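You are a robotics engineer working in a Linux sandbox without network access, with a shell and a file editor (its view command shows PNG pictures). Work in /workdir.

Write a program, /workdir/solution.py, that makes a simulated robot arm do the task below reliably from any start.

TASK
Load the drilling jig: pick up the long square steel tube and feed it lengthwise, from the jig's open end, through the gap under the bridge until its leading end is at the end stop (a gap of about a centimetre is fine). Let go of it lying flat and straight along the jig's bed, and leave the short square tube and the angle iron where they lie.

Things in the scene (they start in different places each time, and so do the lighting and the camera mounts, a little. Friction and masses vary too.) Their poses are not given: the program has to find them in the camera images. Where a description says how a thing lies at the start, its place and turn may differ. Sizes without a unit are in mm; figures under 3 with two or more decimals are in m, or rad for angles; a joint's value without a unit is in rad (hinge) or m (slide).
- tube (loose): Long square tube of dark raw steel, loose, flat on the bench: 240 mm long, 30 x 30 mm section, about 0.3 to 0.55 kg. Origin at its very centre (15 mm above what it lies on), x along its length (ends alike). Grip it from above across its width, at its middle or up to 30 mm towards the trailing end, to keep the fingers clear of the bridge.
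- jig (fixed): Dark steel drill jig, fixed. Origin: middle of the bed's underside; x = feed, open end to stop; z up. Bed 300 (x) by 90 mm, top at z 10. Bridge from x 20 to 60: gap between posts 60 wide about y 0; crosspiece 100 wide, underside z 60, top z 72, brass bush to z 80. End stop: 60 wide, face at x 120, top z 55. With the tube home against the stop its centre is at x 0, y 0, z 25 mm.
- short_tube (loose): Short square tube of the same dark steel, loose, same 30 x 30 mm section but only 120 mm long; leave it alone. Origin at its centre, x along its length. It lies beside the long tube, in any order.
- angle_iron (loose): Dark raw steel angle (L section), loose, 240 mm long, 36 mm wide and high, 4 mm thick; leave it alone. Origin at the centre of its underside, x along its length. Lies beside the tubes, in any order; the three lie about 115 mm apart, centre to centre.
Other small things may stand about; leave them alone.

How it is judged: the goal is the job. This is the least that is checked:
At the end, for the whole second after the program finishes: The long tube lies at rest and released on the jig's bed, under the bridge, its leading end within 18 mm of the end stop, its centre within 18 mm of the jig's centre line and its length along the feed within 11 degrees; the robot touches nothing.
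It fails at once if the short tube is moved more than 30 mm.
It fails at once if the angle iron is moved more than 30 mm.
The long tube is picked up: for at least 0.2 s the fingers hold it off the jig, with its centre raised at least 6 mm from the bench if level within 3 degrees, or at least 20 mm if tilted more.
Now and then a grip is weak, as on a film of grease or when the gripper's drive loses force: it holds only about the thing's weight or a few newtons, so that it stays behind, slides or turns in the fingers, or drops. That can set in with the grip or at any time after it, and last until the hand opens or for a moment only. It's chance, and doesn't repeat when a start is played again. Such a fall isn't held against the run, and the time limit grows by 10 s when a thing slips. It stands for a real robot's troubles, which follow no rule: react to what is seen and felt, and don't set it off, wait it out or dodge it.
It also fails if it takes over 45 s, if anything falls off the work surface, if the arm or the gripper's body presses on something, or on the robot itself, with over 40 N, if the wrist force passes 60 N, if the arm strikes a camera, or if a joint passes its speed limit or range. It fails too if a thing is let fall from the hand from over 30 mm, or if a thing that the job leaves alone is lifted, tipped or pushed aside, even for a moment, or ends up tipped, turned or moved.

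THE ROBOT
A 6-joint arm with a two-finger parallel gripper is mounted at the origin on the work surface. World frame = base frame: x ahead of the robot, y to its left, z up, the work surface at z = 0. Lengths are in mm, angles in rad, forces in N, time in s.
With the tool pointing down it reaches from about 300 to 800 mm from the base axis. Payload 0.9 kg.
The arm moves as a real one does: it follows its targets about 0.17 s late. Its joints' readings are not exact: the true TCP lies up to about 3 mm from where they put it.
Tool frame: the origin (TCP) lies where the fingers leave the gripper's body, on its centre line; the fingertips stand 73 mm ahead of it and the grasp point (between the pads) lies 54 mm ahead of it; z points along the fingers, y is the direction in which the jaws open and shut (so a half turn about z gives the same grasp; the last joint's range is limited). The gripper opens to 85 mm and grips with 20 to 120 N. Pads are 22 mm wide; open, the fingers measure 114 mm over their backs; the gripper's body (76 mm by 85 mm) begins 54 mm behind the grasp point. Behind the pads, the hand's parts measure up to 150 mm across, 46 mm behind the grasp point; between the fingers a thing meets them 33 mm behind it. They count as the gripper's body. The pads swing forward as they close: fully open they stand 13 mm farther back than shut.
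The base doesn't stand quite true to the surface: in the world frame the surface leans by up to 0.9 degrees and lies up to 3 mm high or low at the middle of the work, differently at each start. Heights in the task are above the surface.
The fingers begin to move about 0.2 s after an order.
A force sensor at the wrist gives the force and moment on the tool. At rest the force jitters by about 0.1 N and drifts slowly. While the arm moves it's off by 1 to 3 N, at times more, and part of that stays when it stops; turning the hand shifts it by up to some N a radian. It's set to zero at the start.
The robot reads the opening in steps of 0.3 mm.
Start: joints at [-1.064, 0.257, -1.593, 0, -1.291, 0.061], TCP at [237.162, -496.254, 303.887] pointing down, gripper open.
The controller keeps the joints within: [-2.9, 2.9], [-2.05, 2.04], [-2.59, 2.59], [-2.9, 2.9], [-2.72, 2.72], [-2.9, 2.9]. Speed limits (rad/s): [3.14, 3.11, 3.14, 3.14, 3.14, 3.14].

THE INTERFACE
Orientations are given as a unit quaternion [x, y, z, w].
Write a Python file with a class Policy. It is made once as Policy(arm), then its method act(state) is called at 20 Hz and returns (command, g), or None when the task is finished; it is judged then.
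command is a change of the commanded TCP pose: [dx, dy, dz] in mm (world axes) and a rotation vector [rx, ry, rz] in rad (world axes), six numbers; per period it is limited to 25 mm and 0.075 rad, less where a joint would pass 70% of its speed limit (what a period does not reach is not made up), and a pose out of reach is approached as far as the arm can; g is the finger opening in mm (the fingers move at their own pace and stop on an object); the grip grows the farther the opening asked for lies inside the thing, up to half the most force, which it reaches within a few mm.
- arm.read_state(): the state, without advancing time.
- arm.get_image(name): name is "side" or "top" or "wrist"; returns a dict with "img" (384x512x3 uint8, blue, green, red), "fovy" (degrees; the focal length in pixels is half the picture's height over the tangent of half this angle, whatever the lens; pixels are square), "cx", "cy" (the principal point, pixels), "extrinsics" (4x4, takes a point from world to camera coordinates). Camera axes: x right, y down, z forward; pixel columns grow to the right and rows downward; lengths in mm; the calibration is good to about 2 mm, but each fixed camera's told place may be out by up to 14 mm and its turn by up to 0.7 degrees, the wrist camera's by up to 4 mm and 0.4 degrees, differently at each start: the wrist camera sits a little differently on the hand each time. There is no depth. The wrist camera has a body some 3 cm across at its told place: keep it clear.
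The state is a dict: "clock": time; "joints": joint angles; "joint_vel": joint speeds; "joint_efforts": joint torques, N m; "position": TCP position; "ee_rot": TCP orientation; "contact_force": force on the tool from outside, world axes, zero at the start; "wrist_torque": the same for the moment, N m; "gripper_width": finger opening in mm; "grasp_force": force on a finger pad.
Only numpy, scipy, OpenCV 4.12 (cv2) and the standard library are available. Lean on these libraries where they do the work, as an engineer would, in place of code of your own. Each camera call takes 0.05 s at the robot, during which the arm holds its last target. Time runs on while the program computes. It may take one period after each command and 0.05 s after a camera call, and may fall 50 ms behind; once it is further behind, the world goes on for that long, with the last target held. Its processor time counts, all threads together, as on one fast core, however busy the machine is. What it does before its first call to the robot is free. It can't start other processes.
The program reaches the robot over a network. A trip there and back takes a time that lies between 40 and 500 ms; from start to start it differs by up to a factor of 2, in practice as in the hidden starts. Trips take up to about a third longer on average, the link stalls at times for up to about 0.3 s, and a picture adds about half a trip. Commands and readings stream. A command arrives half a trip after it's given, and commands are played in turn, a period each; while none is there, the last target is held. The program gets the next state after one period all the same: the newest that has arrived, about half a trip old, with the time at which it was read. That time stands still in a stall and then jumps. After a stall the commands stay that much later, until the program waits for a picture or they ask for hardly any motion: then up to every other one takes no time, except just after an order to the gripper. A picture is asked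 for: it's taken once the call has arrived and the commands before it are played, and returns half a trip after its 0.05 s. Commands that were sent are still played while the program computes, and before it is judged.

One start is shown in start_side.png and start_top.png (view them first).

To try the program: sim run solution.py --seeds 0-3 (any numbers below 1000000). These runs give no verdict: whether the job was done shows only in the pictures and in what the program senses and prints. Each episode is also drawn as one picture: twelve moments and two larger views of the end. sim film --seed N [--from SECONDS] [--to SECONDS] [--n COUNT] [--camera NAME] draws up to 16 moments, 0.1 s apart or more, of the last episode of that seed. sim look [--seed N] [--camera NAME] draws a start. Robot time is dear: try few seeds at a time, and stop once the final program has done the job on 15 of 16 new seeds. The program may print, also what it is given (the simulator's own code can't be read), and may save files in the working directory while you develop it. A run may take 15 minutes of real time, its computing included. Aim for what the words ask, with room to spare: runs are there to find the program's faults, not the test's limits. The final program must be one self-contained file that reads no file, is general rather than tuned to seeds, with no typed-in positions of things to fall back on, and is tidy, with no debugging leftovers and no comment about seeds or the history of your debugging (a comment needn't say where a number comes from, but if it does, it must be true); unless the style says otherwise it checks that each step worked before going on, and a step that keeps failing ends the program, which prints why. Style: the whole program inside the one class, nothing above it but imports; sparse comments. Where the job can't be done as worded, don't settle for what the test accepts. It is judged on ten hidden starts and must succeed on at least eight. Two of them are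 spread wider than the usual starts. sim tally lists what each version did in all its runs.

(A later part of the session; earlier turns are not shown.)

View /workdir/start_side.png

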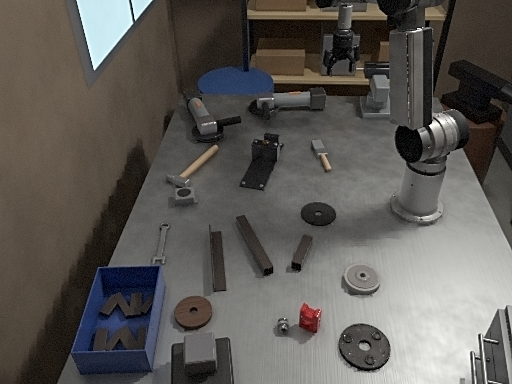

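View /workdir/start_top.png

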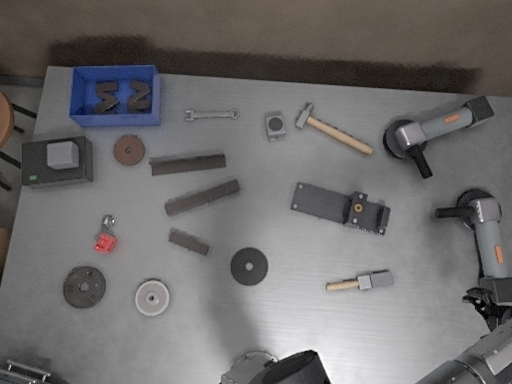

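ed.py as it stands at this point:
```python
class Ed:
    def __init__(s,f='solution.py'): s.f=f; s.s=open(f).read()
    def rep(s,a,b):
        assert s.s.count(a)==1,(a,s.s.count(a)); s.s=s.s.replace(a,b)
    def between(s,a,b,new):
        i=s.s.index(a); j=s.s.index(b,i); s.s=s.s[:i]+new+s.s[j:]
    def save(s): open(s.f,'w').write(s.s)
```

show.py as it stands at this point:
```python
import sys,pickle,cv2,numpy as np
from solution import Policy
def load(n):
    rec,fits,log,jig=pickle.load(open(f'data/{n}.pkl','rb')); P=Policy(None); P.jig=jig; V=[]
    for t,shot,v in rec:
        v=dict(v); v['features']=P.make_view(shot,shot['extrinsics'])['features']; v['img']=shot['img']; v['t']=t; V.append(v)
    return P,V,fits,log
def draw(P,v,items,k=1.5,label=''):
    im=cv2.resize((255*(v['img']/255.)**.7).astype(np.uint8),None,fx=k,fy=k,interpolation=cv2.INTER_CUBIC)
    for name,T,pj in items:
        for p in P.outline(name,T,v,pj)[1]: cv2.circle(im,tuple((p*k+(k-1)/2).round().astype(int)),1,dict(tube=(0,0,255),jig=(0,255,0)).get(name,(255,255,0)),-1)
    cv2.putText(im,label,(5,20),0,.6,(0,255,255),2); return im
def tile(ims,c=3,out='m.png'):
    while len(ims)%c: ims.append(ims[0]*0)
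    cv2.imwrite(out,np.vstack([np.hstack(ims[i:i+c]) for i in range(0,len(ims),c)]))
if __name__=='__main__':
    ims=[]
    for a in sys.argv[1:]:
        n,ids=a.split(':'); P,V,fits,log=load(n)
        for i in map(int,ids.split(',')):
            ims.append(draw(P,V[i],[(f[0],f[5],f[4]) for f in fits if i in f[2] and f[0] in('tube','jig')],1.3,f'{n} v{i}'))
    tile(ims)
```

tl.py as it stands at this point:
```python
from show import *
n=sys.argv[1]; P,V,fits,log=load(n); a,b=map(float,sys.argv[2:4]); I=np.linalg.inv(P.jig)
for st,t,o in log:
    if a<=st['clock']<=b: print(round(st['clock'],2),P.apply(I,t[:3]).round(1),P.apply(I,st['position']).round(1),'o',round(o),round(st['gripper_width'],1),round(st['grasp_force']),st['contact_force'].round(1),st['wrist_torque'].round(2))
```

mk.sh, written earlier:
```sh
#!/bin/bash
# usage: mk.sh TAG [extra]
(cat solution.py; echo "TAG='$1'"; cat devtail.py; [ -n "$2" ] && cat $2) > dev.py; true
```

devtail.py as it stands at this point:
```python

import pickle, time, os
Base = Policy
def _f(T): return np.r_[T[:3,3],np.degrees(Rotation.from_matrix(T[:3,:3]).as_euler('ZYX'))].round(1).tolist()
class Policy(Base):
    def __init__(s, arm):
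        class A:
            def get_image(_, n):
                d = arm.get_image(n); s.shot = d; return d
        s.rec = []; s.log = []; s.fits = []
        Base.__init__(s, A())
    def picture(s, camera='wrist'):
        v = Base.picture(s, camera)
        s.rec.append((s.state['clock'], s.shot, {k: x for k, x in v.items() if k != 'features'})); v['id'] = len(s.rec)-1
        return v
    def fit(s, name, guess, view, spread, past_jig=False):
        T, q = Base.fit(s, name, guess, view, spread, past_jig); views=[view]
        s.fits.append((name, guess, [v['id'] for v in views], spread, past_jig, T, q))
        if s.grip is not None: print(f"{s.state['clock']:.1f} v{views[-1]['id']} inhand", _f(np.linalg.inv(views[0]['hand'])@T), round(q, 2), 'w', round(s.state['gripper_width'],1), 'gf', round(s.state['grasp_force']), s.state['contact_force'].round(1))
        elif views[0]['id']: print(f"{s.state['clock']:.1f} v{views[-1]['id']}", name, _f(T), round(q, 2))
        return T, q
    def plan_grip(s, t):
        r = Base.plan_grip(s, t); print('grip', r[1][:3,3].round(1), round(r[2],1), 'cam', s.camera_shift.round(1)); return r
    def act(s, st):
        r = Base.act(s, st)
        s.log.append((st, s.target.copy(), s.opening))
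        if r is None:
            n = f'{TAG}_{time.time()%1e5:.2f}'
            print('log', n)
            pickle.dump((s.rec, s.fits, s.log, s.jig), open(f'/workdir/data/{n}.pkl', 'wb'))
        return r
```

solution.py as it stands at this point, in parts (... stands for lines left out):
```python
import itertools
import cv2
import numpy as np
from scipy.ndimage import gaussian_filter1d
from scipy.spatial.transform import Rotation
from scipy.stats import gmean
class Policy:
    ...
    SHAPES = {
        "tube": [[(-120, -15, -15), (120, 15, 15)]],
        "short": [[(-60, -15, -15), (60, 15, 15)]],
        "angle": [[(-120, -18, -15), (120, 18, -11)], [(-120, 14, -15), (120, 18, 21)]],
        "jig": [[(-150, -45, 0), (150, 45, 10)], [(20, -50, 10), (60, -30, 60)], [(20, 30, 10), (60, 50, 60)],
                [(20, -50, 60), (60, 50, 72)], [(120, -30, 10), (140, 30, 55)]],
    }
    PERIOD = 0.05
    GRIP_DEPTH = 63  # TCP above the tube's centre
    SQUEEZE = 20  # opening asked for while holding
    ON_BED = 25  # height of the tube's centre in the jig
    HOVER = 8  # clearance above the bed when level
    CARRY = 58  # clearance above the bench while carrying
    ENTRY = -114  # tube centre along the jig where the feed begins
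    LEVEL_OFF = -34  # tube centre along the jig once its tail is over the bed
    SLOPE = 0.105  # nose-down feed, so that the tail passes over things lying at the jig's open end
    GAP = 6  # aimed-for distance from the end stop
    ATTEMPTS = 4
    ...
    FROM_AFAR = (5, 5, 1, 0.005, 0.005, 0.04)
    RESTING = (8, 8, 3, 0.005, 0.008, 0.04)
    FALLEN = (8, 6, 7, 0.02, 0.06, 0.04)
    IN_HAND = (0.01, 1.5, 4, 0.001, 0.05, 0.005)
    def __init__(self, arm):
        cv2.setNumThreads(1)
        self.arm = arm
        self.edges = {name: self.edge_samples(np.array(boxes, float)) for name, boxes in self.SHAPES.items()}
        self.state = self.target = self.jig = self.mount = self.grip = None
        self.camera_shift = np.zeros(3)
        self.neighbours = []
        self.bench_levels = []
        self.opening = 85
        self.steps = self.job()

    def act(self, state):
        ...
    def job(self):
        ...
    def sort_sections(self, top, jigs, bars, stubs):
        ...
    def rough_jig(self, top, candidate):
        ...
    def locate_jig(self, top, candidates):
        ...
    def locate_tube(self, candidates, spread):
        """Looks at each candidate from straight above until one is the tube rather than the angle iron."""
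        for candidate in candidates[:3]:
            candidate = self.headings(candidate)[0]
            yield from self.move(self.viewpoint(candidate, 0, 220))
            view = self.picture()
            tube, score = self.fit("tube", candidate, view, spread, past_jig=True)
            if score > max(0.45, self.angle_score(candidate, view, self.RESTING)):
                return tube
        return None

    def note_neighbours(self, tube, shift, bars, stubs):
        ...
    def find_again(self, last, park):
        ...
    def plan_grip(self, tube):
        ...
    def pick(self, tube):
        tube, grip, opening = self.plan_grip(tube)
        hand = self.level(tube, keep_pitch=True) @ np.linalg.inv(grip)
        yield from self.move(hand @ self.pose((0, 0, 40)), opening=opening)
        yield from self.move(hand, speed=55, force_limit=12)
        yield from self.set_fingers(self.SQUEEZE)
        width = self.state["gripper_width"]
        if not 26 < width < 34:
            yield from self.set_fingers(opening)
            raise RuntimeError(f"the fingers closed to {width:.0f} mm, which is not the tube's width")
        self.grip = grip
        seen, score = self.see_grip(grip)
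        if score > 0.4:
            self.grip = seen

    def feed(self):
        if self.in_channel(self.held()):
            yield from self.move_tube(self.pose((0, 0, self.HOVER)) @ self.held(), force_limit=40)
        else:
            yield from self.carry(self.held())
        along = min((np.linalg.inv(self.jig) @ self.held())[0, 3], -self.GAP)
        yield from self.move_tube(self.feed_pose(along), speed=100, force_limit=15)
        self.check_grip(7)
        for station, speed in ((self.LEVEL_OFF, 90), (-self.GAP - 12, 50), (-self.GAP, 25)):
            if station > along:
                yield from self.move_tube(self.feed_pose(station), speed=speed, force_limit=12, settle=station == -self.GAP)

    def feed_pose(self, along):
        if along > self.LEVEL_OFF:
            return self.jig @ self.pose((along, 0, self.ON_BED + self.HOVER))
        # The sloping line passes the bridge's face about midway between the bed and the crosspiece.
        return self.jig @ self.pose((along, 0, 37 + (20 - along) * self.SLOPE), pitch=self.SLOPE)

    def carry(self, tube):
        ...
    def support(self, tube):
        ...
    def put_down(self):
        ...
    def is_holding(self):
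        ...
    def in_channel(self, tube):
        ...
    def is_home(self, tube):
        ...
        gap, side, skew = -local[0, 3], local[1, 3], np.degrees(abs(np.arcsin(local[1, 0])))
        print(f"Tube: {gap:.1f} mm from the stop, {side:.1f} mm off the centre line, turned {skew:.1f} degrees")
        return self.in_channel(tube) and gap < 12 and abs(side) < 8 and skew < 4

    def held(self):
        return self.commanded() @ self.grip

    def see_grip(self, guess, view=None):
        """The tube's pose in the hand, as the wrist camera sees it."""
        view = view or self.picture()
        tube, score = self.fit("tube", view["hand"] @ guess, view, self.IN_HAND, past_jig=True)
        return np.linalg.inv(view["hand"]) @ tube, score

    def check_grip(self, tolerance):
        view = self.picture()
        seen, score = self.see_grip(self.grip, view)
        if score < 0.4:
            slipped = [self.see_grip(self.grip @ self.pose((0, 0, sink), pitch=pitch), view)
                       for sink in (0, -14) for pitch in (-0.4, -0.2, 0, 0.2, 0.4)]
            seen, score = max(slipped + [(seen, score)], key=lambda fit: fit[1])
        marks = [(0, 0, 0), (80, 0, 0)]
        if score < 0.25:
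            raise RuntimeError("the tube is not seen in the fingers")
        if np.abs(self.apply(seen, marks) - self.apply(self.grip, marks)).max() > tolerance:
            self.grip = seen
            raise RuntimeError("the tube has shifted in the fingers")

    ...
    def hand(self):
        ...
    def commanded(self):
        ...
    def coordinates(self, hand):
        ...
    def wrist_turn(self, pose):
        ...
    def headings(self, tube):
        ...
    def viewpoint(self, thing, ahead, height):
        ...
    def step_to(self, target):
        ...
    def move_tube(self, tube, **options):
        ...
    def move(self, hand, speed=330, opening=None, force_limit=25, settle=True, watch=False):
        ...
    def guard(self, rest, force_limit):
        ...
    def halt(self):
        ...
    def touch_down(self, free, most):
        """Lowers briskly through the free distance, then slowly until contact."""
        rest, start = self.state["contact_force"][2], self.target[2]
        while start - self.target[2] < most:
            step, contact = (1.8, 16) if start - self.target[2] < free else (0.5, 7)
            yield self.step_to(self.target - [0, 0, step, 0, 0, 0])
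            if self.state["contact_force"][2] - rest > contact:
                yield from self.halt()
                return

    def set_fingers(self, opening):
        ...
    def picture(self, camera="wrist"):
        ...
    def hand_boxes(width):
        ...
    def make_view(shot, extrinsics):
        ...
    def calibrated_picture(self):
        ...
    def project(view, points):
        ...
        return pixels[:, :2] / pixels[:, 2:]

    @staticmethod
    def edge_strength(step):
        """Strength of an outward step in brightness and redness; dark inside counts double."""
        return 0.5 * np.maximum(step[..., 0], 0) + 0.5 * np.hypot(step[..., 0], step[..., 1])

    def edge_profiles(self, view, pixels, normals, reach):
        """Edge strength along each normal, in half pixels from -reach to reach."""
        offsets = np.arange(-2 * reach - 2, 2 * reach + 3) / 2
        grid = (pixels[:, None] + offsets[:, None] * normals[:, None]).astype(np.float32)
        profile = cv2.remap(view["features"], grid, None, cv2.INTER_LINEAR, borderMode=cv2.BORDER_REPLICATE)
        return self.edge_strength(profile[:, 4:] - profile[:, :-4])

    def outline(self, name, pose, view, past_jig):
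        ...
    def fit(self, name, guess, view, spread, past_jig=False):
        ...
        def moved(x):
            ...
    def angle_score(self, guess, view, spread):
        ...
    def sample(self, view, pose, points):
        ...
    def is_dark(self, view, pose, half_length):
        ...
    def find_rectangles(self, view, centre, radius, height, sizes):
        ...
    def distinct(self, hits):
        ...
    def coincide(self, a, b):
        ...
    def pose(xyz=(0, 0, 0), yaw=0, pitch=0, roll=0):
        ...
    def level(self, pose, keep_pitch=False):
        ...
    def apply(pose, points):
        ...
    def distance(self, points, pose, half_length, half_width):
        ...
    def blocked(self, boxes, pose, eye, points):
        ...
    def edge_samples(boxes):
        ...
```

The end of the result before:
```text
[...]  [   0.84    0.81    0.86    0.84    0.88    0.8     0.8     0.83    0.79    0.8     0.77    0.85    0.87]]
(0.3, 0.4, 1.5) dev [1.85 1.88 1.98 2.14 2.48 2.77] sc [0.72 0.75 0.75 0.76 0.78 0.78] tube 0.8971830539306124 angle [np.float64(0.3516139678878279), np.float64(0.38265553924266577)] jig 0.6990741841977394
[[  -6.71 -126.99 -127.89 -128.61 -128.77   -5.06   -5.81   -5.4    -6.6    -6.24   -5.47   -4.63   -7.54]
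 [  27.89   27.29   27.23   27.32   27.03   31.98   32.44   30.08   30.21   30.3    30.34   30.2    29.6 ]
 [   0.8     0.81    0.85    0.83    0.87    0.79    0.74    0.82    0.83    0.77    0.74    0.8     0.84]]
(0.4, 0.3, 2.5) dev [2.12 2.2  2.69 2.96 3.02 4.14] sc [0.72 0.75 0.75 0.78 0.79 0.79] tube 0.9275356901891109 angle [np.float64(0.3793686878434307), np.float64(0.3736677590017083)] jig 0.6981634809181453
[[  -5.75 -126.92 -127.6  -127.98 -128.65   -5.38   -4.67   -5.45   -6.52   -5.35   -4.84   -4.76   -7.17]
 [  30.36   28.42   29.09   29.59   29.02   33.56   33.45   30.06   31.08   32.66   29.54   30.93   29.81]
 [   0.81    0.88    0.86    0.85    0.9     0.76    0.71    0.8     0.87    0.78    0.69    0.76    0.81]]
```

```bash
cd /workdir; export OPENBLAS_NUM_THREADS=1; python3 - <<'E'
from ed import Ed
e=Ed()
e.between('        """Strength of an outward','    def edge_profiles','''        """Strength of an outward step in brightness and redness; a darker or browner inside counts extra."""
        light, red = step[..., 0], step[..., 1]
        return 0.5 * np.hypot(light, red) + 0.5 * np.maximum(light, 0) + np.maximum(-red, 0)

''')
e.between('        if score < 0.4:\n            slipped','        marks','''        if score < 0.5:
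            slipped = [self.see_grip(self.grip @ self.pose((0, 0, sink), pitch=pitch), view)
                       for sink in (0, -14) for pitch in (-0.4, -0.2, 0, 0.2, 0.4)]
            seen, score = max(slipped, key=lambda fit: fit[1])
''')
e.rep('if score < 0.25:','if score < 0.35:')
e.rep('if score > max(0.45, self.angle','if score > max(0.5, self.angle')
e.save()
E
cat > inj.tmpl <<'E'
Dev = Policy
class Policy(Dev):
    t0 = None; done = False
    def act(s, st):
        r = Dev.act(s, st)
        if r is None: return r
        if s.t0 is None and s.grip is not None: s.t0 = st['clock']
        if s.t0 is not None and not s.done and st['clock'] > s.t0 + START:
            if s.opening != s.SQUEEZE or st['clock'] > s.t0 + START + DUR: s.done = True; print('inject end', st['clock'])
            else: return r[0], WIDTH
        return r
E
run(){ (echo "START,DUR,WIDTH=$2"; cat inj.tmpl) > inj_$1.txt; ./mk.sh $1 inj_$1.txt; cp dev.py dev_$1.py; }
run d1 2.3,0.3,36; run d2 -1,99,29.8; run d3 5.6,0.3,36;  run d4 2.0,99,29.8
(sim run dev_d1.py --seeds 100; sim run dev_d2.py --seeds 101; sim run dev_d3.py --seeds 102; sim run dev_d4.py --seeds 103) | grep -v "angle \["
```

```text
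seed 100: ran (27.61 s, 0.88 s of it while the program computed)
  peaks (forces smoothed over 0.04 s; joint_speed as a share of its limit): {'wrist_N': 19.63, 'joint_speed': 0.49}
  printed:
    2.6 v2 jig [591.2, -90.9, -2.8, -106.1, -0.0, -0.0] 0.74
    2.6 v2 jig [591.2, -90.9, -2.9, -106.1, -0.0, -0.1] 0.74
    4.5 v3 tube [438.9, 212.6, 13.5, -60.8, 0.0, 0.1] 0.89
    grip [  3.   0. -63.] 52.0 cam [ 0.  -0.6  0. ]
    7.4 v4 inhand [3.0, 0.1, -63.7, -0.1, 1.0, -0.0] 0.88 w 29.0 gf 62 [-0.9  0.1 19.6]
    8.2 v5 inhand [3.0, 0.1, -64.7, -0.2, 0.3, -0.0] 0.95 w 29.0 gf 59 [-0.  -0.  -3.3]
    8.8 v6 inhand [3.0, 0.1, -64.5, -0.2, 0.6, -0.0] 0.94 w 29.0 gf 59 [ 0.2 -0.1 -2.9]
    9.3 v7 inhand [3.0, 0.1, -64.6, -0.2, 0.5, -0.0] 0.95 w 29.0 gf 59 [-0.8  0.1 -4. ]
    9.8 v8 inhand [3.0, 0.1, -65.0, -0.1, -0.6, -0.0] 0.85 w 29.0 gf 59 [-0.4 -1.  -3.6]
    inject end 10.0667
    Trying again: the tube fell out of the fingers
    12.1 v9 tube [618.9, 21.8, 21.0, -102.7, -0.1, 0.0] 0.16
    13.3 v10 tube [629.1, 240.1, 12.8, 94.7, 1.7, -1.2] 0.5
    13.3 v10 tube [632.8, 39.1, 23.6, 92.0, 3.3, -0.4] 0.66
    13.3 v10 tube [607.6, 232.4, 17.5, 117.7, 0.6, -0.3] 0.23
    13.3 v10 tube [629.2, 166.9, 15.0, 91.7, -1.9, -0.4] 0.24
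    13.3 v10 tube [528.3, -202.1, 17.7, 76.0, -0.1, -0.0] 0.1
    13.3 v10 tube [665.9, 26.4, 17.7, 92.5, 0.6, -0.8] 0.2
    13.3 v10 tube [571.7, 211.7, 16.2, 126.5, 1.1, 0.0] 0.19
    13.3 v10 tube [562.5, 232.4, 17.9, 93.9, 0.4, 0.0] 0.07
    13.3 v10 tube [630.0, 34.0, 21.3, -106.1, 0.0, -0.1] 0.13
    13.3 v10 tube [629.0, 11.1, 24.0, -104.9, 0.5, -0.1] 0.16
    13.3 v10 tube [625.6, -6.3, 21.8, -106.2, -0.2, -0.1] 0.16
    13.3 v10 tube [611.0, -20.8, 21.8, -104.7, -0.2, -0.1] 0.14
    13.3 v10 tube [606.0, -36.5, 22.1, -105.1, -0.2, -0.1] 0.14
    13.3 v10 tube [607.5, -67.1, 21.2, -106.2, -0.3, -0.0] 0.19
    13.3 v10 tube [605.1, -77.0, 22.3, -106.2, -0.3, 0.0] 0.18
    14.9 v11 tube [631.7, 38.1, 23.5, -87.8, -1.2, 0.5] 0.66
    Tube: 135.2 mm from the stop, 3.1 mm off the centre line, turned 18.2 degrees
    grip [  3.   0. -63.] 52.0 cam [ 0.  -0.6  0. ]
    18.0 v12 inhand [3.0, -0.1, -64.1, -0.2, 1.7, -0.0] 0.68 w 29.0 gf 63 [-1.5  2.3 14.4]
    18.7 v13 inhand [3.0, 0.0, -65.2, -0.3, 1.3, -0.0] 0.71 w 29.0 gf 60 [-0.3  0.1 -3.2]
    19.3 v14 inhand [2.9, 0.0, -65.8, -0.3, 1.2, -0.0] 0.77 w 29.0 gf 60 [-0.2 -0.  -2.2]
    20.2 v15 inhand [2.8, 0.9, -70.3, -0.1, 1.5, -0.0] 0.66 w 29.0 gf 60 [-0.6  0.3 -3.3]
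    21.2 v16 inhand [2.8, 0.9, -69.8, -0.1, 1.5, -0.0] 0.65 w 29.0 gf 60 [-0.5  0.  -3.3]
    26.2 v17 tube [594.1, -85.8, 25.8, -106.1, 0.7, -0.0] 0.72
    Tube: 5.7 mm from the stop, 1.3 mm off the centre line, turned 0.0 degrees
    log d1_19192.18
seed 100 drawn, picture: /workdir/pics/film_16_100.png
1 run
seed 101: ran (19.2 s, 0.78 s of it while the program computed)
  peaks (forces smoothed over 0.04 s; joint_speed as a share of its limit): {'wrist_N': 16.52, 'joint_speed': 0.38}
  printed:
    2.4 v2 jig [531.5, -301.3, -1.2, -86.8, -0.2, 0.7] 0.79
    2.4 v2 jig [531.6, -301.2, -1.1, -86.8, -0.2, 0.8] 0.8
    4.6 v3 tube [642.5, 96.1, 13.2, -103.6, -0.0, 0.1] 0.95
    grip [  3.   0. -63.] 52.0 cam [ 0.  -0.2  0. ]
    7.8 v4 inhand [3.0, -0.0, -63.7, -0.0, 0.5, -0.0] 0.95 w 29.0 gf 63 [-2.1  0.9 16.3]
    8.7 v5 inhand [3.0, -0.1, -63.9, -0.0, 0.5, -0.0] 0.94 w 29.8 gf 14 [ 0.5  0.  -5. ]
    9.4 v6 inhand [3.0, -0.1, -64.0, -0.1, 0.5, -0.0] 0.95 w 29.8 gf 14 [ 0.4 -0.2 -4.8]
    9.9 v7 inhand [3.0, -0.1, -64.0, -0.1, 0.6, -0.0] 0.95 w 29.8 gf 14 [ 1.3  1.  -5. ]
    10.5 v8 inhand [3.0, -0.1, -63.9, -0.1, 0.5, -0.0] 0.94 w 29.8 gf 14 [ 0.5  0.5 -5. ]
    11.4 v9 inhand [3.0, -0.2, -62.6, -0.1, 0.3, -0.0] 0.88 w 29.8 gf 14 [ 0.2  0.2 -4.8]
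    12.5 v10 inhand [3.0, -0.3, -62.6, -0.1, 0.0, -0.0] 0.87 w 29.8 gf 14 [ 0.2  0.1 -4.8]
    inject end 15.8083
    17.7 v11 tube [532.9, -296.2, 27.9, -86.7, 0.7, -0.0] 0.88
    Tube: 4.9 mm from the stop, 2.0 mm off the centre line, turned 0.1 degrees
    log d2_19233.95
seed 101 drawn, picture: /workdir/pics/film_17_101.png
1 run
seed 102: ran (26.25 s, 0.77 s of it while the program computed)
  peaks (forces smoothed over 0.04 s; joint_speed as a share of its limit): {'wrist_N': 36.66, 'joint_speed': 0.53}
  printed:
    2.3 v2 jig [455.7, -290.4, -9.4, -97.0, 0.3, 0.1] 0.9
    2.3 v2 jig [455.7, -290.5, -9.5, -97.0, 0.3, 0.1] 0.9
    4.9 v3 tube [467.0, 232.7, 9.0, -14.2, -0.0, -0.1] 0.96
    grip [  3.   0. -63.] 52.0 cam [ 0.  -0.6  0. ]
    7.9 v4 inhand [3.0, 0.3, -63.4, 0.0, 0.3, 0.0] 0.9 w 29.3 gf 61 [-2.7  1.3 19.3]
    8.6 v5 inhand [3.0, 0.3, -63.8, 0.1, 0.1, 0.0] 0.92 w 29.3 gf 60 [ 0.  0. -4.]
    9.3 v6 inhand [3.0, 0.3, -63.8, 0.1, 0.2, 0.0] 0.92 w 29.3 gf 60 [ 0.   0.3 -3. ]
    9.9 v7 inhand [3.0, 0.3, -63.7, 0.1, 0.3, 0.0] 0.92 w 29.3 gf 60 [ 0.2  0.4 -4. ]
    10.4 v8 inhand [3.0, 0.3, -63.7, 0.1, 0.4, 0.0] 0.93 w 29.3 gf 60 [-0.   1.1 -4.8]
    11.0 v9 inhand [3.0, 0.2, -63.5, 0.1, 0.4, 0.0] 0.92 w 29.3 gf 60 [-0.6 -0.1 -4.8]
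    11.9 v10 inhand [3.0, 0.0, -62.5, 0.1, 0.3, 0.0] 0.83 w 29.3 gf 60 [-0.1  0.3 -4.4]
    12.7 v11 inhand [3.0, 0.1, -62.0, 0.1, 0.4, 0.0] 0.8 w 29.3 gf 60 [-0.1  0.4 -3.9]
    inject end 13.85
    Trying again: the hand met an obstacle
    16.4 v12 tube [464.6, -263.2, 16.2, -99.2, -0.0, -0.1] 0.84
    Tube: 28.3 mm from the stop, 5.6 mm off the centre line, turned 2.2 degrees
    grip [  3.   0. -63.] 52.0 cam [ 0.  -0.6  0. ]
    19.5 v13 inhand [3.0, -0.0, -62.7, -0.0, 0.7, -0.0] 0.59 w 29.0 gf 62 [-2.   1.8 17.3]
    20.8 v14 inhand [3.0, -0.0, -62.7, 0.0, 1.2, 0.0] 0.68 w 29.0 gf 59 [-0.1  0.  -4.4]
    24.7 v15 tube [458.2, -284.2, 17.9, -97.0, 1.0, -0.0] 0.86
    Tube: 6.6 mm from the stop, 1.8 mm off the centre line, turned 0.1 degrees
    log d3_19288.60
seed 102 drawn, picture: /workdir/pics/film_18_102.png
1 run
seed 103: ran (18.72 s, 0.75 s of it while the program computed)
  peaks (forces smoothed over 0.04 s; joint_speed as a share of its limit): {'wrist_N': 18.51, 'joint_speed': 0.39}
  printed:
    2.2 v2 jig [469.4, -306.8, -5.5, -77.9, 0.1, 0.5] 0.86
    2.2 v2 jig [469.4, -306.8, -5.5, -77.9, 0.1, 0.5] 0.86
    4.5 v3 tube [516.8, 202.7, 10.3, -96.7, 0.2, 0.2] 0.9
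    grip [  3.   0. -63.] 52.0 cam [0.  1.5 0. ]
    7.4 v4 inhand [3.0, 0.7, -66.6, -0.1, 1.2, -0.0] 0.8 w 29.0 gf 62 [-1.7 -1.9 18.2]
    8.1 v5 inhand [3.0, 0.7, -67.3, -0.1, 0.8, -0.0] 0.82 w 29.0 gf 60 [-0.1 -0.5 -4.4]
    8.8 v6 inhand [3.0, 0.6, -67.6, -0.0, 0.9, -0.0] 0.8 w 29.0 gf 60 [ 0.1 -0.1 -3.8]
    9.3 v7 inhand [3.0, 0.6, -67.5, -0.1, 0.8, -0.0] 0.77 w 29.0 gf 60 [ 0.3  0.8 -4.1]
    9.8 v8 inhand [3.0, 0.0, -64.7, -0.2, 0.1, -0.0] 0.77 w 29.8 gf 10 [-0.2  0.4 -3.9]
    10.3 v9 inhand [3.0, 0.1, -64.9, -0.2, -0.1, -0.0] 0.78 w 29.8 gf 10 [ 0.6 -1.  -3.8]
    11.2 v10 inhand [3.0, 0.5, -67.8, -0.3, -1.4, -0.0] 0.59 w 29.8 gf 10 [-0.   0.1 -4.6]
    11.9 v11 inhand [3.0, 0.4, -65.9, -0.3, -1.4, -0.0] 0.61 w 29.8 gf 10 [-0.2 -0.2 -4.6]
    inject end 15.2833
    17.3 v12 tube [468.8, -301.8, 23.3, -77.9, 0.9, 0.0] 0.78
    Tube: 5.1 mm from the stop, 0.7 mm off the centre line, turned 0.1 degrees
    log d4_19330.70
seed 103 drawn, picture: /workdir/pics/film_19_103.png
1 run
```

```bash
cd /workdir; export OPENBLAS_NUM_THREADS=1; python3 show.py d1_19192.18:9,10,11,12,15,17 d4_19330.70:4,7,10; python3 tl.py d3_19288.60 13.3 15.2
```

View /workdir/m.png

```text
13.35 [-51.6  -0.3 108.2] [-85.3   0.6 112.4] o 20 29.3 60 [ 0.1  0.  -3.9] [-0.11  0.02  0.01]
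13.39 [-45.9  -0.3 107.6] [-80.2   0.5 111.7] o 20 29.3 60 [ 0.4 -0.3 -4.5] [-0.12  0.02  0.  ]
13.45 [-40.9  -0.3 107.1] [-72.7   0.4 110.9] o 20 29.3 60 [ 0.5 -0.  -4.4] [-0.1   0.02 -0.  ]
13.49 [-36.7  -0.3 106.7] [-67.2   0.3 110.3] o 20 29.3 60 [ 0.5 -0.3 -4.8] [-0.13  0.03 -0.  ]
13.54 [-33.5  -0.3 106.3] [-6.070e+01  1.000e-01  1.096e+02] o 20 29.3 60 [ 0.1  0.2 -4.7] [-0.16  0.02  0.  ]
13.6 [-31.4  -0.3 106.1] [-53.4   0.  108.8] o 20 29.3 60 [-0.5  0.1 -4.5] [-0.14  0.03 -0.  ]
13.65 [-30.7  -0.3 106. ] [-47.8  -0.  108.2] o 20 29.3 60 [ 0.   0.2 -3.9] [-0.16  0.02 -0.  ]
13.7 [-30.   -0.3 105.3] [-4.270e+01 -1.000e-01  1.077e+02] o 20 29.3 60 [-0.2 -0.4 -4.1] [-0.18  0.03  0.02]
13.75 [-28.3  -0.3 103.5] [-38.5  -0.2 107.2] o 20 29.3 60 [-0.2 -0.3 -4.5] [-0.19  0.01 -0.01]
13.79 [-26.1  -0.3 101.2] [-35.6  -0.2 106.9] o 20 29.3 60 [-0.2 -0.6 -4.5] [-0.2   0.02  0.01]
13.85 [-23.8  -0.3  98.9] [-32.8  -0.2 106.7] o 20 33.8 0 [-0.3 -0.2  0.2] [-0.1   0.01 -0.  ]
13.9 [-22.1  -0.3  97.1] [-31.1  -0.4 106.7] o 20 36.1 0 [-0.3 -0.3  0.5] [-0.06  0.04 -0.02]
13.95 [-21.4  -0.3  96.4] [-28.6   0.3 106.6] o 20 36.1 0 [-0.5  0.2 -0.1] [-0.07  0.04  0.01]
14.0 [-21.   -0.3  96.4] [-25.3   1.4 106.1] o 20 36.1 0 [ 0.5 -0.3  0.3] [-0.07 -0.   -0.01]
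14.05 [-20.1  -0.3  96.4] [-22.8   1.5 104.7] o 20 36.1 0 [0.1 0.  0. ] [-0.05  0.   -0.  ]
14.1 [-18.8  -0.3  96.4] [-21.2   1.4 102.9] o 20 36.1 0 [0.9 0.1 0. ] [-0.02  0.01 -0.02]
14.15 [-17.2  -0.3  96.4] [-20.2   1.5 101.4] o 20 31.2 0 [3.6 0.2 1.7] [-0.01 -0.32  0.  ]
14.2 [-19.8   2.1 101.6] [-19.8   2.1 101.6] o 20 29.0 57 [-2.4  8.7 31.8] [ 1.66  0.24 -0.14]
14.25 [-19.8   2.1  99.8] [-19.2   2.8 101.7] o 20 28.7 57 [-1.2  6.  20. ] [ 1.21  0.07 -0.02]
14.3 [-19.8   2.1  98. ] [-18.2   3.3 101.7] o 20 28.7 57 [-0.4  4.5 15.1] [ 1.01 -0.03 -0.  ]
14.34 [-19.8   2.1  96.2] [-18.    3.4 101.7] o 20 28.7 57 [ 0.2  3.8 14.2] [ 0.88 -0.14 -0.02]
14.4 [-19.8   2.1  95.7] [-18.    3.4 101.7] o 20 28.7 57 [ 0.1  4.  14.2] [ 0.91 -0.15 -0.07]
14.45 [-19.8   2.1  95.2] [-18.    3.5 101.8] o 20 28.7 58 [-1.3 -0.8  8.9] [ 0.03  0.12 -0.13]
14.5 [-19.8   2.1  94.7] [-17.9   3.5 101.7] o 20 28.7 59 [-3.8 -0.1 18.3] [ 0.14  0.6  -0.14]
14.55 [-17.9   3.6 101.7] [-17.9   3.6 101.7] o 20 28.7 60 [-7.1  1.6 27.6] [ 0.47  1.16 -0.15]
14.59 [-17.9   3.6 101.7] [-17.9   3.6 101.6] o 44 28.7 61 [-9.2  2.9 33.8] [ 0.7   1.54 -0.15]
14.65 [-17.9   3.6 101.7] [-17.8   3.9 101.6] o 44 28.7 61 [-8.7  3.3 37.1] [ 0.79  1.5  -0.1 ]
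14.69 [-17.9   3.6 101.7] [-17.8   4.1 101.6] o 44 28.7 60 [-7.1  3.7 31.2] [ 0.86  1.24 -0.08]
14.74 [-17.9   3.6 101.7] [-17.7   4.2 101.7] o 44 28.7 59 [-6.1  3.4 25.6] [ 0.8   0.99 -0.06]
14.8 [-17.9   3.6 101.7] [-17.7   4.3 101.7] o 44 28.7 59 [-4.7  2.8 21.1] [ 0.71  0.76 -0.04]
14.85 [-17.9   3.6 101.7] [-17.7   4.3 101.7] o 44 28.7 58 [-3.   4.  18.2] [ 0.93  0.4  -0.  ]
14.89 [-17.9   3.6 101.7] [-17.7   4.1 101.5] o 44 32.4 0 [-1.8  0.6 -1.1] [0.06 0.12 0.01]
14.94 [-17.9   3.6 101.7] [-17.5   4.1 101.6] o 44 39.5 0 [-0.4  0.  -0.6] [0.   0.03 0.  ]
14.99 [-17.9   3.6 101.7] [-17.4   4.1 101.6] o 44 43.7 0 [-0.2  0.2 -0.4] [ 0.01  0.02 -0.02]
15.05 [-17.9   3.6 101.7] [-17.4   4.1 101.6] o 44 44.0 0 [0.1 0.1 0.1] [0.01 0.01 0.01]
15.1 [-17.9   3.6 101.7] [-17.4   4.1 101.6] o 44 44.0 0 [ 0.   0.3 -0.1] [-0.01  0.01 -0.01]
15.14 [-17.9   3.6 104.7] [-17.4   4.1 101.6] o 44 44.0 0 [-0.1  0.3 -0.2] [ 0.01  0.01 -0.  ]
15.2 [-18.    3.6 112.6] [-17.4   4.1 101.6] o 44 44.0 0 [ 0.1  0.2 -0. ] [ 0.01  0.   -0.01]
```

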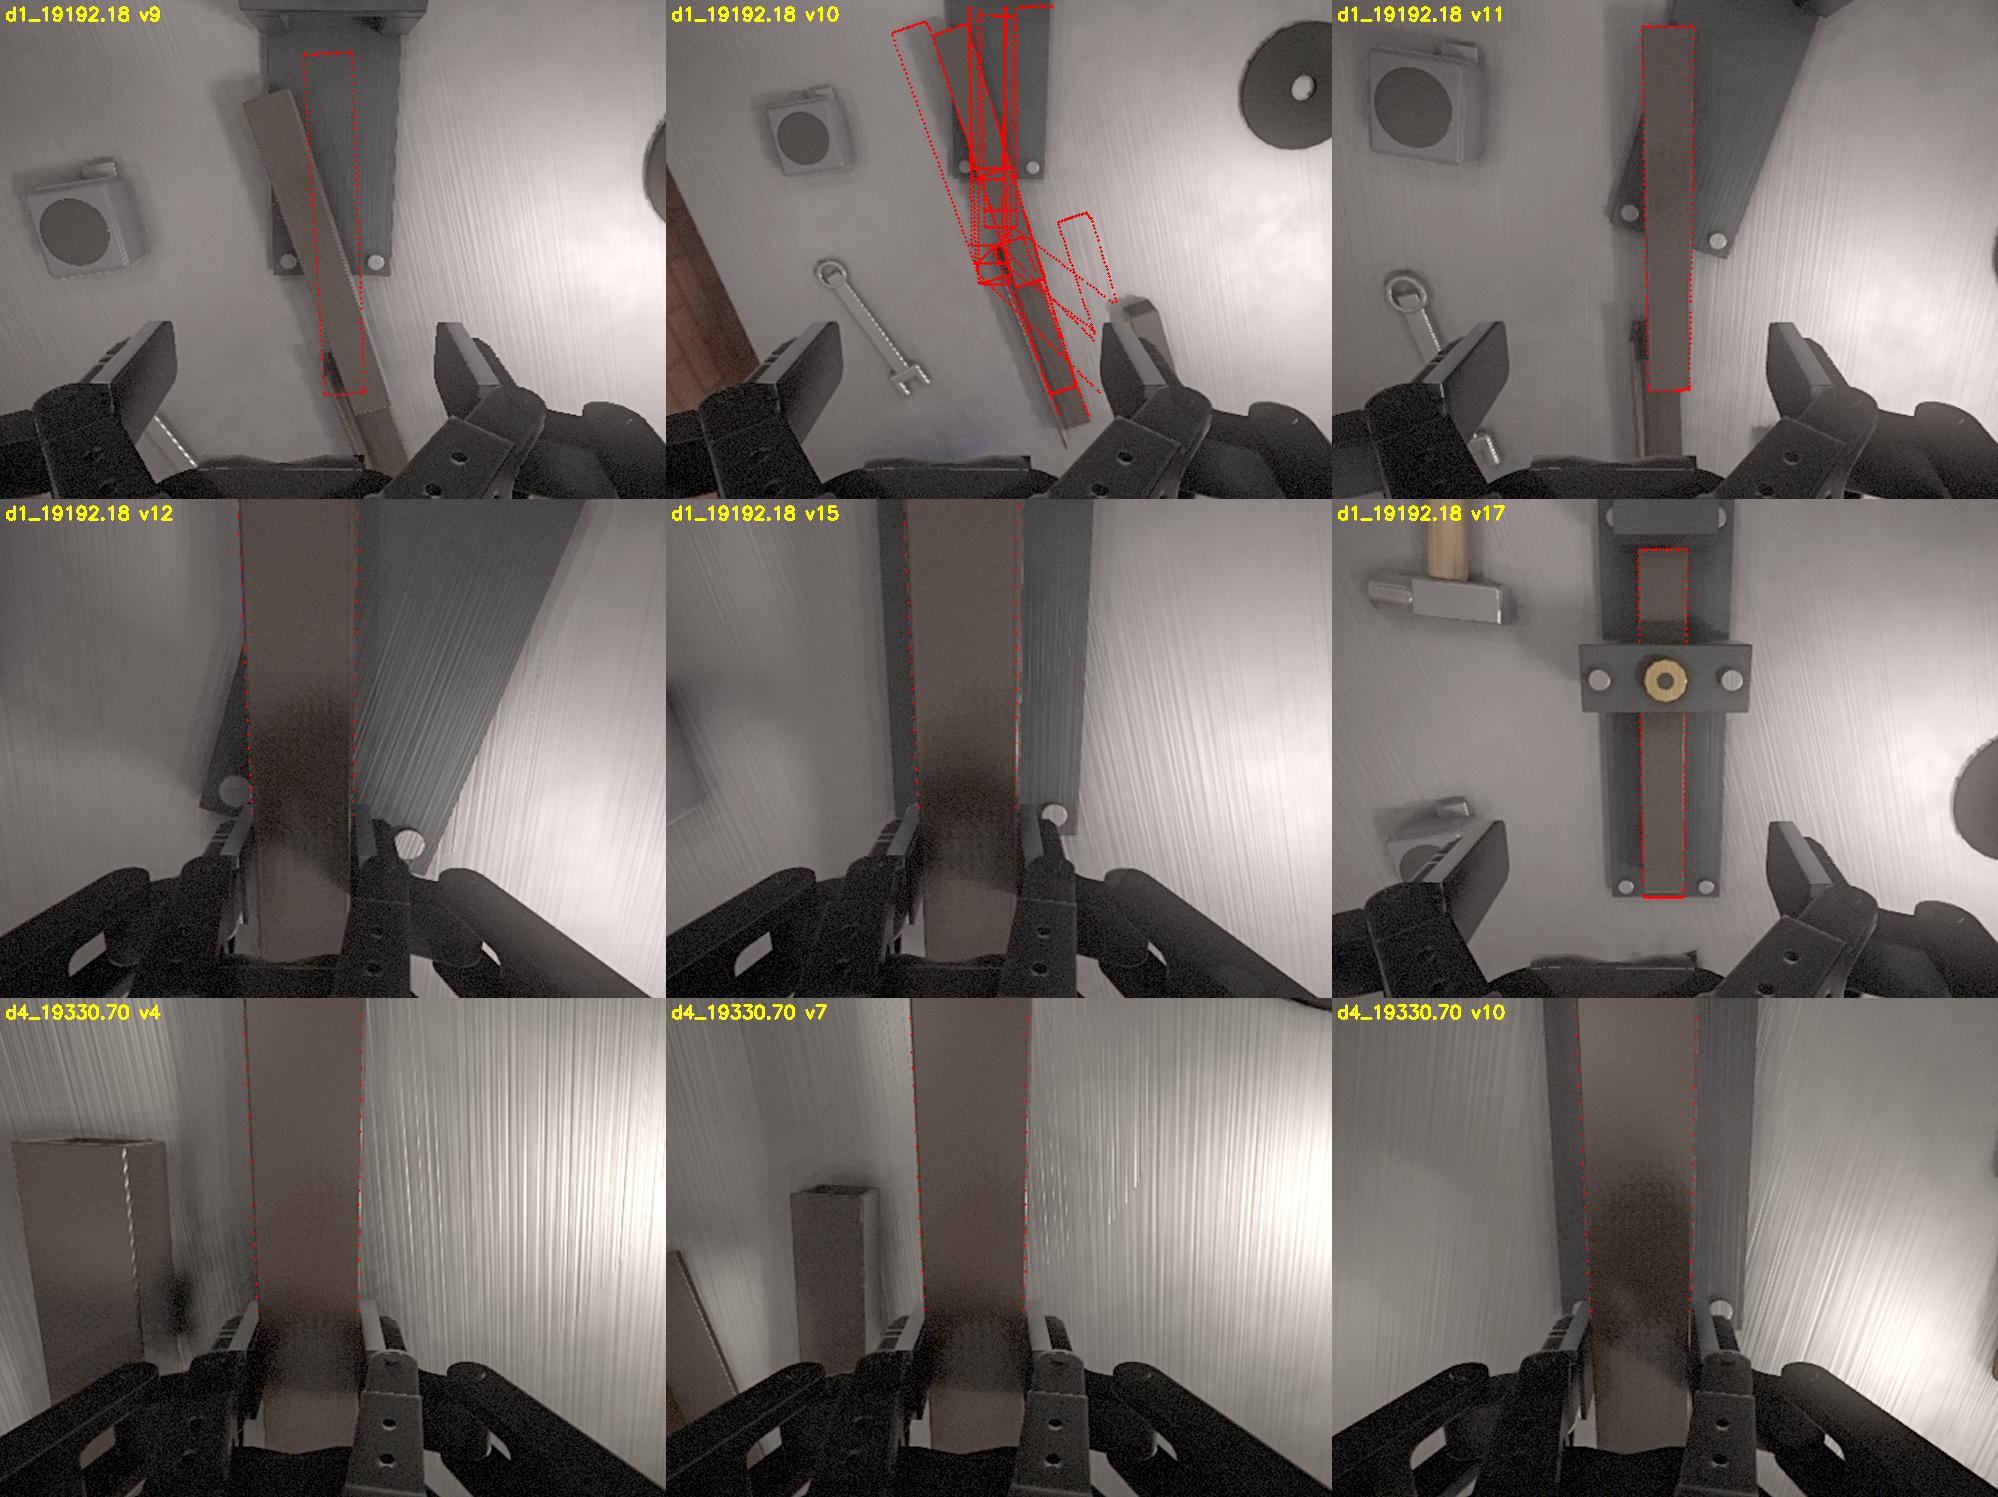

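```bash
cd /workdir; export OPENBLAS_NUM_THREADS=1; python3 - <<'E'
from ed import Ed
e=Ed()
e.rep('self.mount = self.grip = None','self.mount = None\n        self.grip = self.first_seen = None  # the held tube in the hand frame: as planned with, and as first seen')
e.between('''        self.grip = grip
''','    def feed_pose','''        self.grip = grip
        seen, score = self.see_grip(grip, self.picture())
        self.first_seen = seen if score > 0.5 else grip
        if self.slip(self.first_seen, grip) > 6:
            self.grip = seen
        self.check_squeeze()

    def feed(self):
        if self.in_channel(self.held()):
            yield from self.move_tube(self.pose((0, 0, self.HOVER)) @ self.held(), force_limit=40)
        else:
            yield from self.carry(self.held())
        along = min((np.linalg.inv(self.jig) @ self.held())[0, 3], -self.GAP)
        yield from self.move_tube(self.feed_pose(along), speed=70, force_limit=12)
        self.check_grip(7)
        # The first stop is with the nose just inside the bridge, so that a miss is only a light touch.
        for station, speed, settle in ((-98, 40, True), (self.LEVEL_OFF, 80, False), (-self.GAP - 12, 30, False), (-self.GAP, 25, True)):
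            if station > along:
                yield from self.move_tube(self.feed_pose(station), speed=speed, force_limit=12, settle=settle)

''')
e.between('    def see_grip','    # Motion','''    def see_grip(self, guess, view):
        """The tube's pose in the hand, as the wrist camera sees it."""
        tube, score = self.fit("tube", view["hand"] @ guess, view, self.IN_HAND, past_jig=True)
        return np.linalg.inv(view["hand"]) @ tube, score

    def slip(self, a, b):
        marks = [(0, 0, 0), (80, 0, 0)]
        return np.abs(self.apply(a, marks) - self.apply(b, marks)).max()

    def check_squeeze(self):
        if self.state["grasp_force"] < 15:
            raise RuntimeError("the grip is weak")

    def check_grip(self, tolerance):
        view = self.picture()
        seen, score = self.see_grip(self.grip, view)
        if score < 0.5:
            slipped = [self.see_grip(self.grip @ self.pose((0, 0, sink), pitch=pitch), view)
                       for sink in (0, -14) for pitch in (-0.4, -0.2, 0, 0.2, 0.4)]
            seen, score = max(slipped, key=lambda fit: fit[1])
        if score < 0.35:
            raise RuntimeError("the tube is not seen in the fingers")
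        if min(self.slip(seen, self.first_seen), self.slip(seen, self.grip)) > tolerance:
            self.grip = seen
            raise RuntimeError("the tube has shifted in the fingers")
        self.check_squeeze()

''')
e.rep('''        rest, start = self.state["contact_force"][2], self.target[2]
''','''        rest, start = min(self.state["contact_force"][2], -2), self.target[2]
''')
e.rep('''            yield self.step_to(self.target - [0, 0, step, 0, 0, 0])
            if self.state["contact_force"][2] - rest > contact:
                yield from self.halt()
                return
''','''            if self.state["contact_force"][2] - rest > contact:
                yield from self.halt()
                return
            yield self.step_to(self.target - [0, 0, step, 0, 0, 0])
''')
e.save()
d=Ed('devtail.py'); d.rep("        elif views[0]['id']:","        elif views[0]['id'] and name!='angle' and q>.3:"); 
d.rep("if s.grip is not None: print(","if s.grip is not None and (q<.6 or s.slip(np.linalg.inv(view['hand'])@T,s.grip)>3.5 or s.state['grasp_force']<50): print(")
d.rep("elif views[0]['id'] and","elif s.grip is None and views[0]['id'] and"); d.save()
E
./mk.sh e; sim run dev.py --seeds 200-207 | grep -v drawn
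```

```text
seed 200: ran (22.86 s, 1.03 s of it while the program computed)
  peaks (forces smoothed over 0.04 s; joint_speed as a share of its limit): {'wrist_N': 19.97, 'joint_speed': 0.46}
  printed:
    3.0 v2 jig [598.8, -142.1, -0.8, -101.0, 0.2, 0.7] 0.77
    3.0 v2 jig [598.9, -142.2, -0.9, -101.0, 0.2, 0.8] 0.78
    6.2 v3 tube [510.5, 165.5, 11.3, 28.3, -0.1, -0.1] 0.97
    grip [  3.   0. -63.] 52.0 cam [ 0.  -1.4  0. ]
    21.3 v14 tube [601.8, -134.7, 26.2, -100.8, 0.2, 0.0] 0.84
    Tube: 7.9 mm from the stop, 1.8 mm off the centre line, turned 0.2 degrees
    log e_19436.36
seed 201: ran (20.48 s, 1.38 s of it while the program computed)
  peaks (forces smoothed over 0.04 s; joint_speed as a share of its limit): {'wrist_N': 19.41, 'joint_speed': 0.39}
  printed:
    3.4 v2 jig [656.2, -216.6, -7.0, -87.2, 0.4, 0.3] 0.76
    3.4 v2 jig [656.3, -216.6, -7.1, -87.2, 0.4, 0.3] 0.76
    5.4 v3 tube [438.9, 152.0, 9.7, -114.0, 0.4, 0.1] 0.95
    grip [  3.   0. -63.] 52.0 cam [ 0.  -1.1  0. ]
    19.0 v11 tube [657.4, -211.9, 22.6, -87.3, 1.4, 0.0] 0.8
    Tube: 4.8 mm from the stop, 1.5 mm off the centre line, turned 0.0 degrees
    log e_19431.91
seed 202: ran (18.65 s, 0.75 s of it while the program computed)
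  peaks (forces smoothed over 0.04 s; joint_speed as a share of its limit): {'wrist_N': 20.16, 'joint_speed': 0.41}
  printed:
    2.1 v2 jig [450.1, -305.9, -6.3, -83.7, 0.1, 0.1] 0.88
    2.1 v2 jig [450.1, -305.9, -6.4, -83.7, 0.2, 0.1] 0.88
    4.3 v3 tube [408.9, 146.6, 11.0, -89.2, -0.0, 0.1] 0.87
    grip [  3.   0. -63.] 52.0 cam [ 0.  -1.8  0. ]
    17.2 v11 tube [451.0, -300.7, 22.9, -83.5, 1.4, -0.0] 0.84
    Tube: 5.1 mm from the stop, 1.5 mm off the centre line, turned 0.2 degrees
    log e_19428.35
seed 203: ran (22.36 s, 0.84 s of it while the program computed)
  peaks (forces smoothed over 0.04 s; joint_speed as a share of its limit): {'wrist_N': 17.33, 'joint_speed': 0.41}
  printed:
    3.2 v2 jig [696.3, -98.0, -2.1, -99.5, -0.1, 0.5] 0.83
    3.2 v2 jig [696.3, -98.1, -2.2, -99.4, -0.1, 0.6] 0.83
    6.1 v3 tube [591.2, 313.8, 8.4, 14.8, -0.1, 0.1] 0.94
    grip [  3.   0. -63.] 52.0 cam [0.  0.6 0. ]
    12.6 v10 inhand [3.0, 0.6, -65.2, 0.3, 1.2, 0.0] 0.83 w 29.3 gf 59 [ 1.   0.7 -4.3]
    14.6 v12 inhand [3.0, 0.8, -64.5, 0.0, 3.2, -0.0] 0.66 w 29.3 gf 59 [-0.3  0.3 -4.2]
    20.9 v13 tube [698.9, -90.9, 23.2, -99.5, 0.6, 0.1] 0.83
    Tube: 7.5 mm from the stop, 1.7 mm off the centre line, turned 0.1 degrees
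    log e_19437.34
seed 204: ran (19.45 s, 1.12 s of it while the program computed)
  peaks (forces smoothed over 0.04 s; joint_speed as a share of its limit): {'wrist_N': 19.61, 'joint_speed': 0.51}
  printed:
    2.7 v2 jig [485.0, -131.9, -2.4, -99.4, 0.5, 0.3] 0.86
    2.7 v2 jig [485.0, -131.9, -2.6, -99.4, 0.6, 0.3] 0.86
    5.1 v3 tube [424.0, 307.1, 15.3, -41.0, 0.1, 0.1] 0.93
    grip [  3.   0. -63.] 52.0 cam [ 0.  -1.3  0. ]
    11.4 v9 inhand [3.0, 0.0, -65.0, -0.1, 0.1, -0.0] 0.59 w 29.0 gf 59 [ 0.  -0.2 -4.8]
    18.0 v11 tube [487.4, -126.1, 26.4, -99.1, 0.6, 0.0] 0.69
    Tube: 6.4 mm from the stop, 1.6 mm off the centre line, turned 0.3 degrees
    log e_19468.92
seed 205: ran (18.73 s, 1.09 s of it while the program computed)
  peaks (forces smoothed over 0.04 s; joint_speed as a share of its limit): {'wrist_N': 20.26, 'joint_speed': 0.44}
  printed:
    3.2 v2 jig [622.9, -106.8, -0.2, -101.0, 0.4, 0.2] 0.78
    3.2 v2 jig [622.9, -106.8, -0.3, -101.0, 0.4, 0.3] 0.79
    4.8 v3 tube [452.6, 99.6, 14.2, -119.5, 0.1, -0.0] 0.94
    grip [  3.   0. -63.] 52.0 cam [ 0.  -2.6  0. ]
    10.8 v8 inhand [3.0, -0.3, -66.6, 0.0, 0.6, 0.0] 0.83 w 29.0 gf 59 [-0.1 -0.1 -3.1]
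    17.3 v10 tube [624.8, -101.9, 29.0, -100.9, 0.9, -0.0] 0.85
    Tube: 5.4 mm from the stop, 1.1 mm off the centre line, turned 0.1 degrees
    log e_19472.32
seed 206: ran (21.92 s, 0.86 s of it while the program computed)
  peaks (forces smoothed over 0.04 s; joint_speed as a share of its limit): {'wrist_N': 22.07, 'joint_speed': 0.48}
  printed:
    2.7 v2 jig [530.4, -280.2, -5.3, -96.0, 0.1, 0.6] 0.76
    2.7 v2 jig [530.5, -280.2, -5.3, -96.0, 0.1, 0.7] 0.76
    6.2 v3 tube [381.1, 246.3, 6.8, 58.0, -0.0, -0.0] 0.95
    grip [  3.   0. -63.] 52.0 cam [ 0.  -0.4  0. ]
    11.2 v7 inhand [3.0, 0.3, -69.6, 0.3, 0.3, 0.0] 0.91 w 28.7 gf 67 [-0.2  0.1 -4.1]
    11.7 v8 inhand [3.0, 0.3, -69.6, 0.3, 0.4, 0.0] 0.92 w 28.7 gf 67 [ 0.9 -0.6 -4.2]
    12.3 v9 inhand [3.0, 0.2, -69.3, 0.3, 0.6, 0.0] 0.91 w 28.7 gf 67 [-0.6  0.1 -4.6]
    12.8 v10 inhand [3.0, 0.2, -69.3, 0.3, 0.6, 0.0] 0.91 w 28.7 gf 67 [-0.8  0.2 -4.1]
    13.4 v11 inhand [3.0, 0.2, -69.6, 0.3, -0.0, -0.0] 0.91 w 28.7 gf 67 [ 0.  -0.4 -3.1]
    13.9 v12 inhand [3.0, 0.2, -69.3, 0.2, -0.3, -0.0] 0.75 w 28.7 gf 67 [-0.4 -0.2 -3.6]
    14.8 v13 inhand [3.0, 0.1, -68.3, 0.2, 0.5, 0.0] 0.71 w 28.7 gf 67 [ 0.  -0.2 -4.6]
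    15.6 v14 inhand [3.0, 0.1, -68.7, 0.2, -0.6, -0.0] 0.68 w 28.7 gf 67 [ 0.1  0.  -4.7]
    20.4 v15 tube [531.6, -272.5, 20.7, -95.6, 0.7, 0.1] 0.83
    Tube: 7.7 mm from the stop, 0.6 mm off the centre line, turned 0.3 degrees
    log e_19487.89
seed 207: ran (19.5 s, 1.38 s of it while the program computed)
  peaks (forces smoothed over 0.04 s; joint_speed as a share of its limit): {'wrist_N': 21.73, 'joint_speed': 0.43}
  printed:
    3.1 v2 jig [609.6, -131.1, -0.2, -87.7, 0.1, -0.1] 0.85
    3.1 v2 jig [609.6, -131.1, -0.3, -87.7, 0.1, -0.1] 0.85
    5.0 v3 tube [393.0, 175.3, 16.1, -112.9, 0.4, 0.0] 0.94
    grip [  3.   0. -63.] 52.0 cam [ 0.  -2.8  0. ]
    18.1 v11 tube [612.2, -125.5, 28.3, -87.8, 1.1, -0.1] 0.83
    Tube: 5.5 mm from the stop, 2.7 mm off the centre line, turned 0.1 degrees
    log e_19481.80
8 run
```

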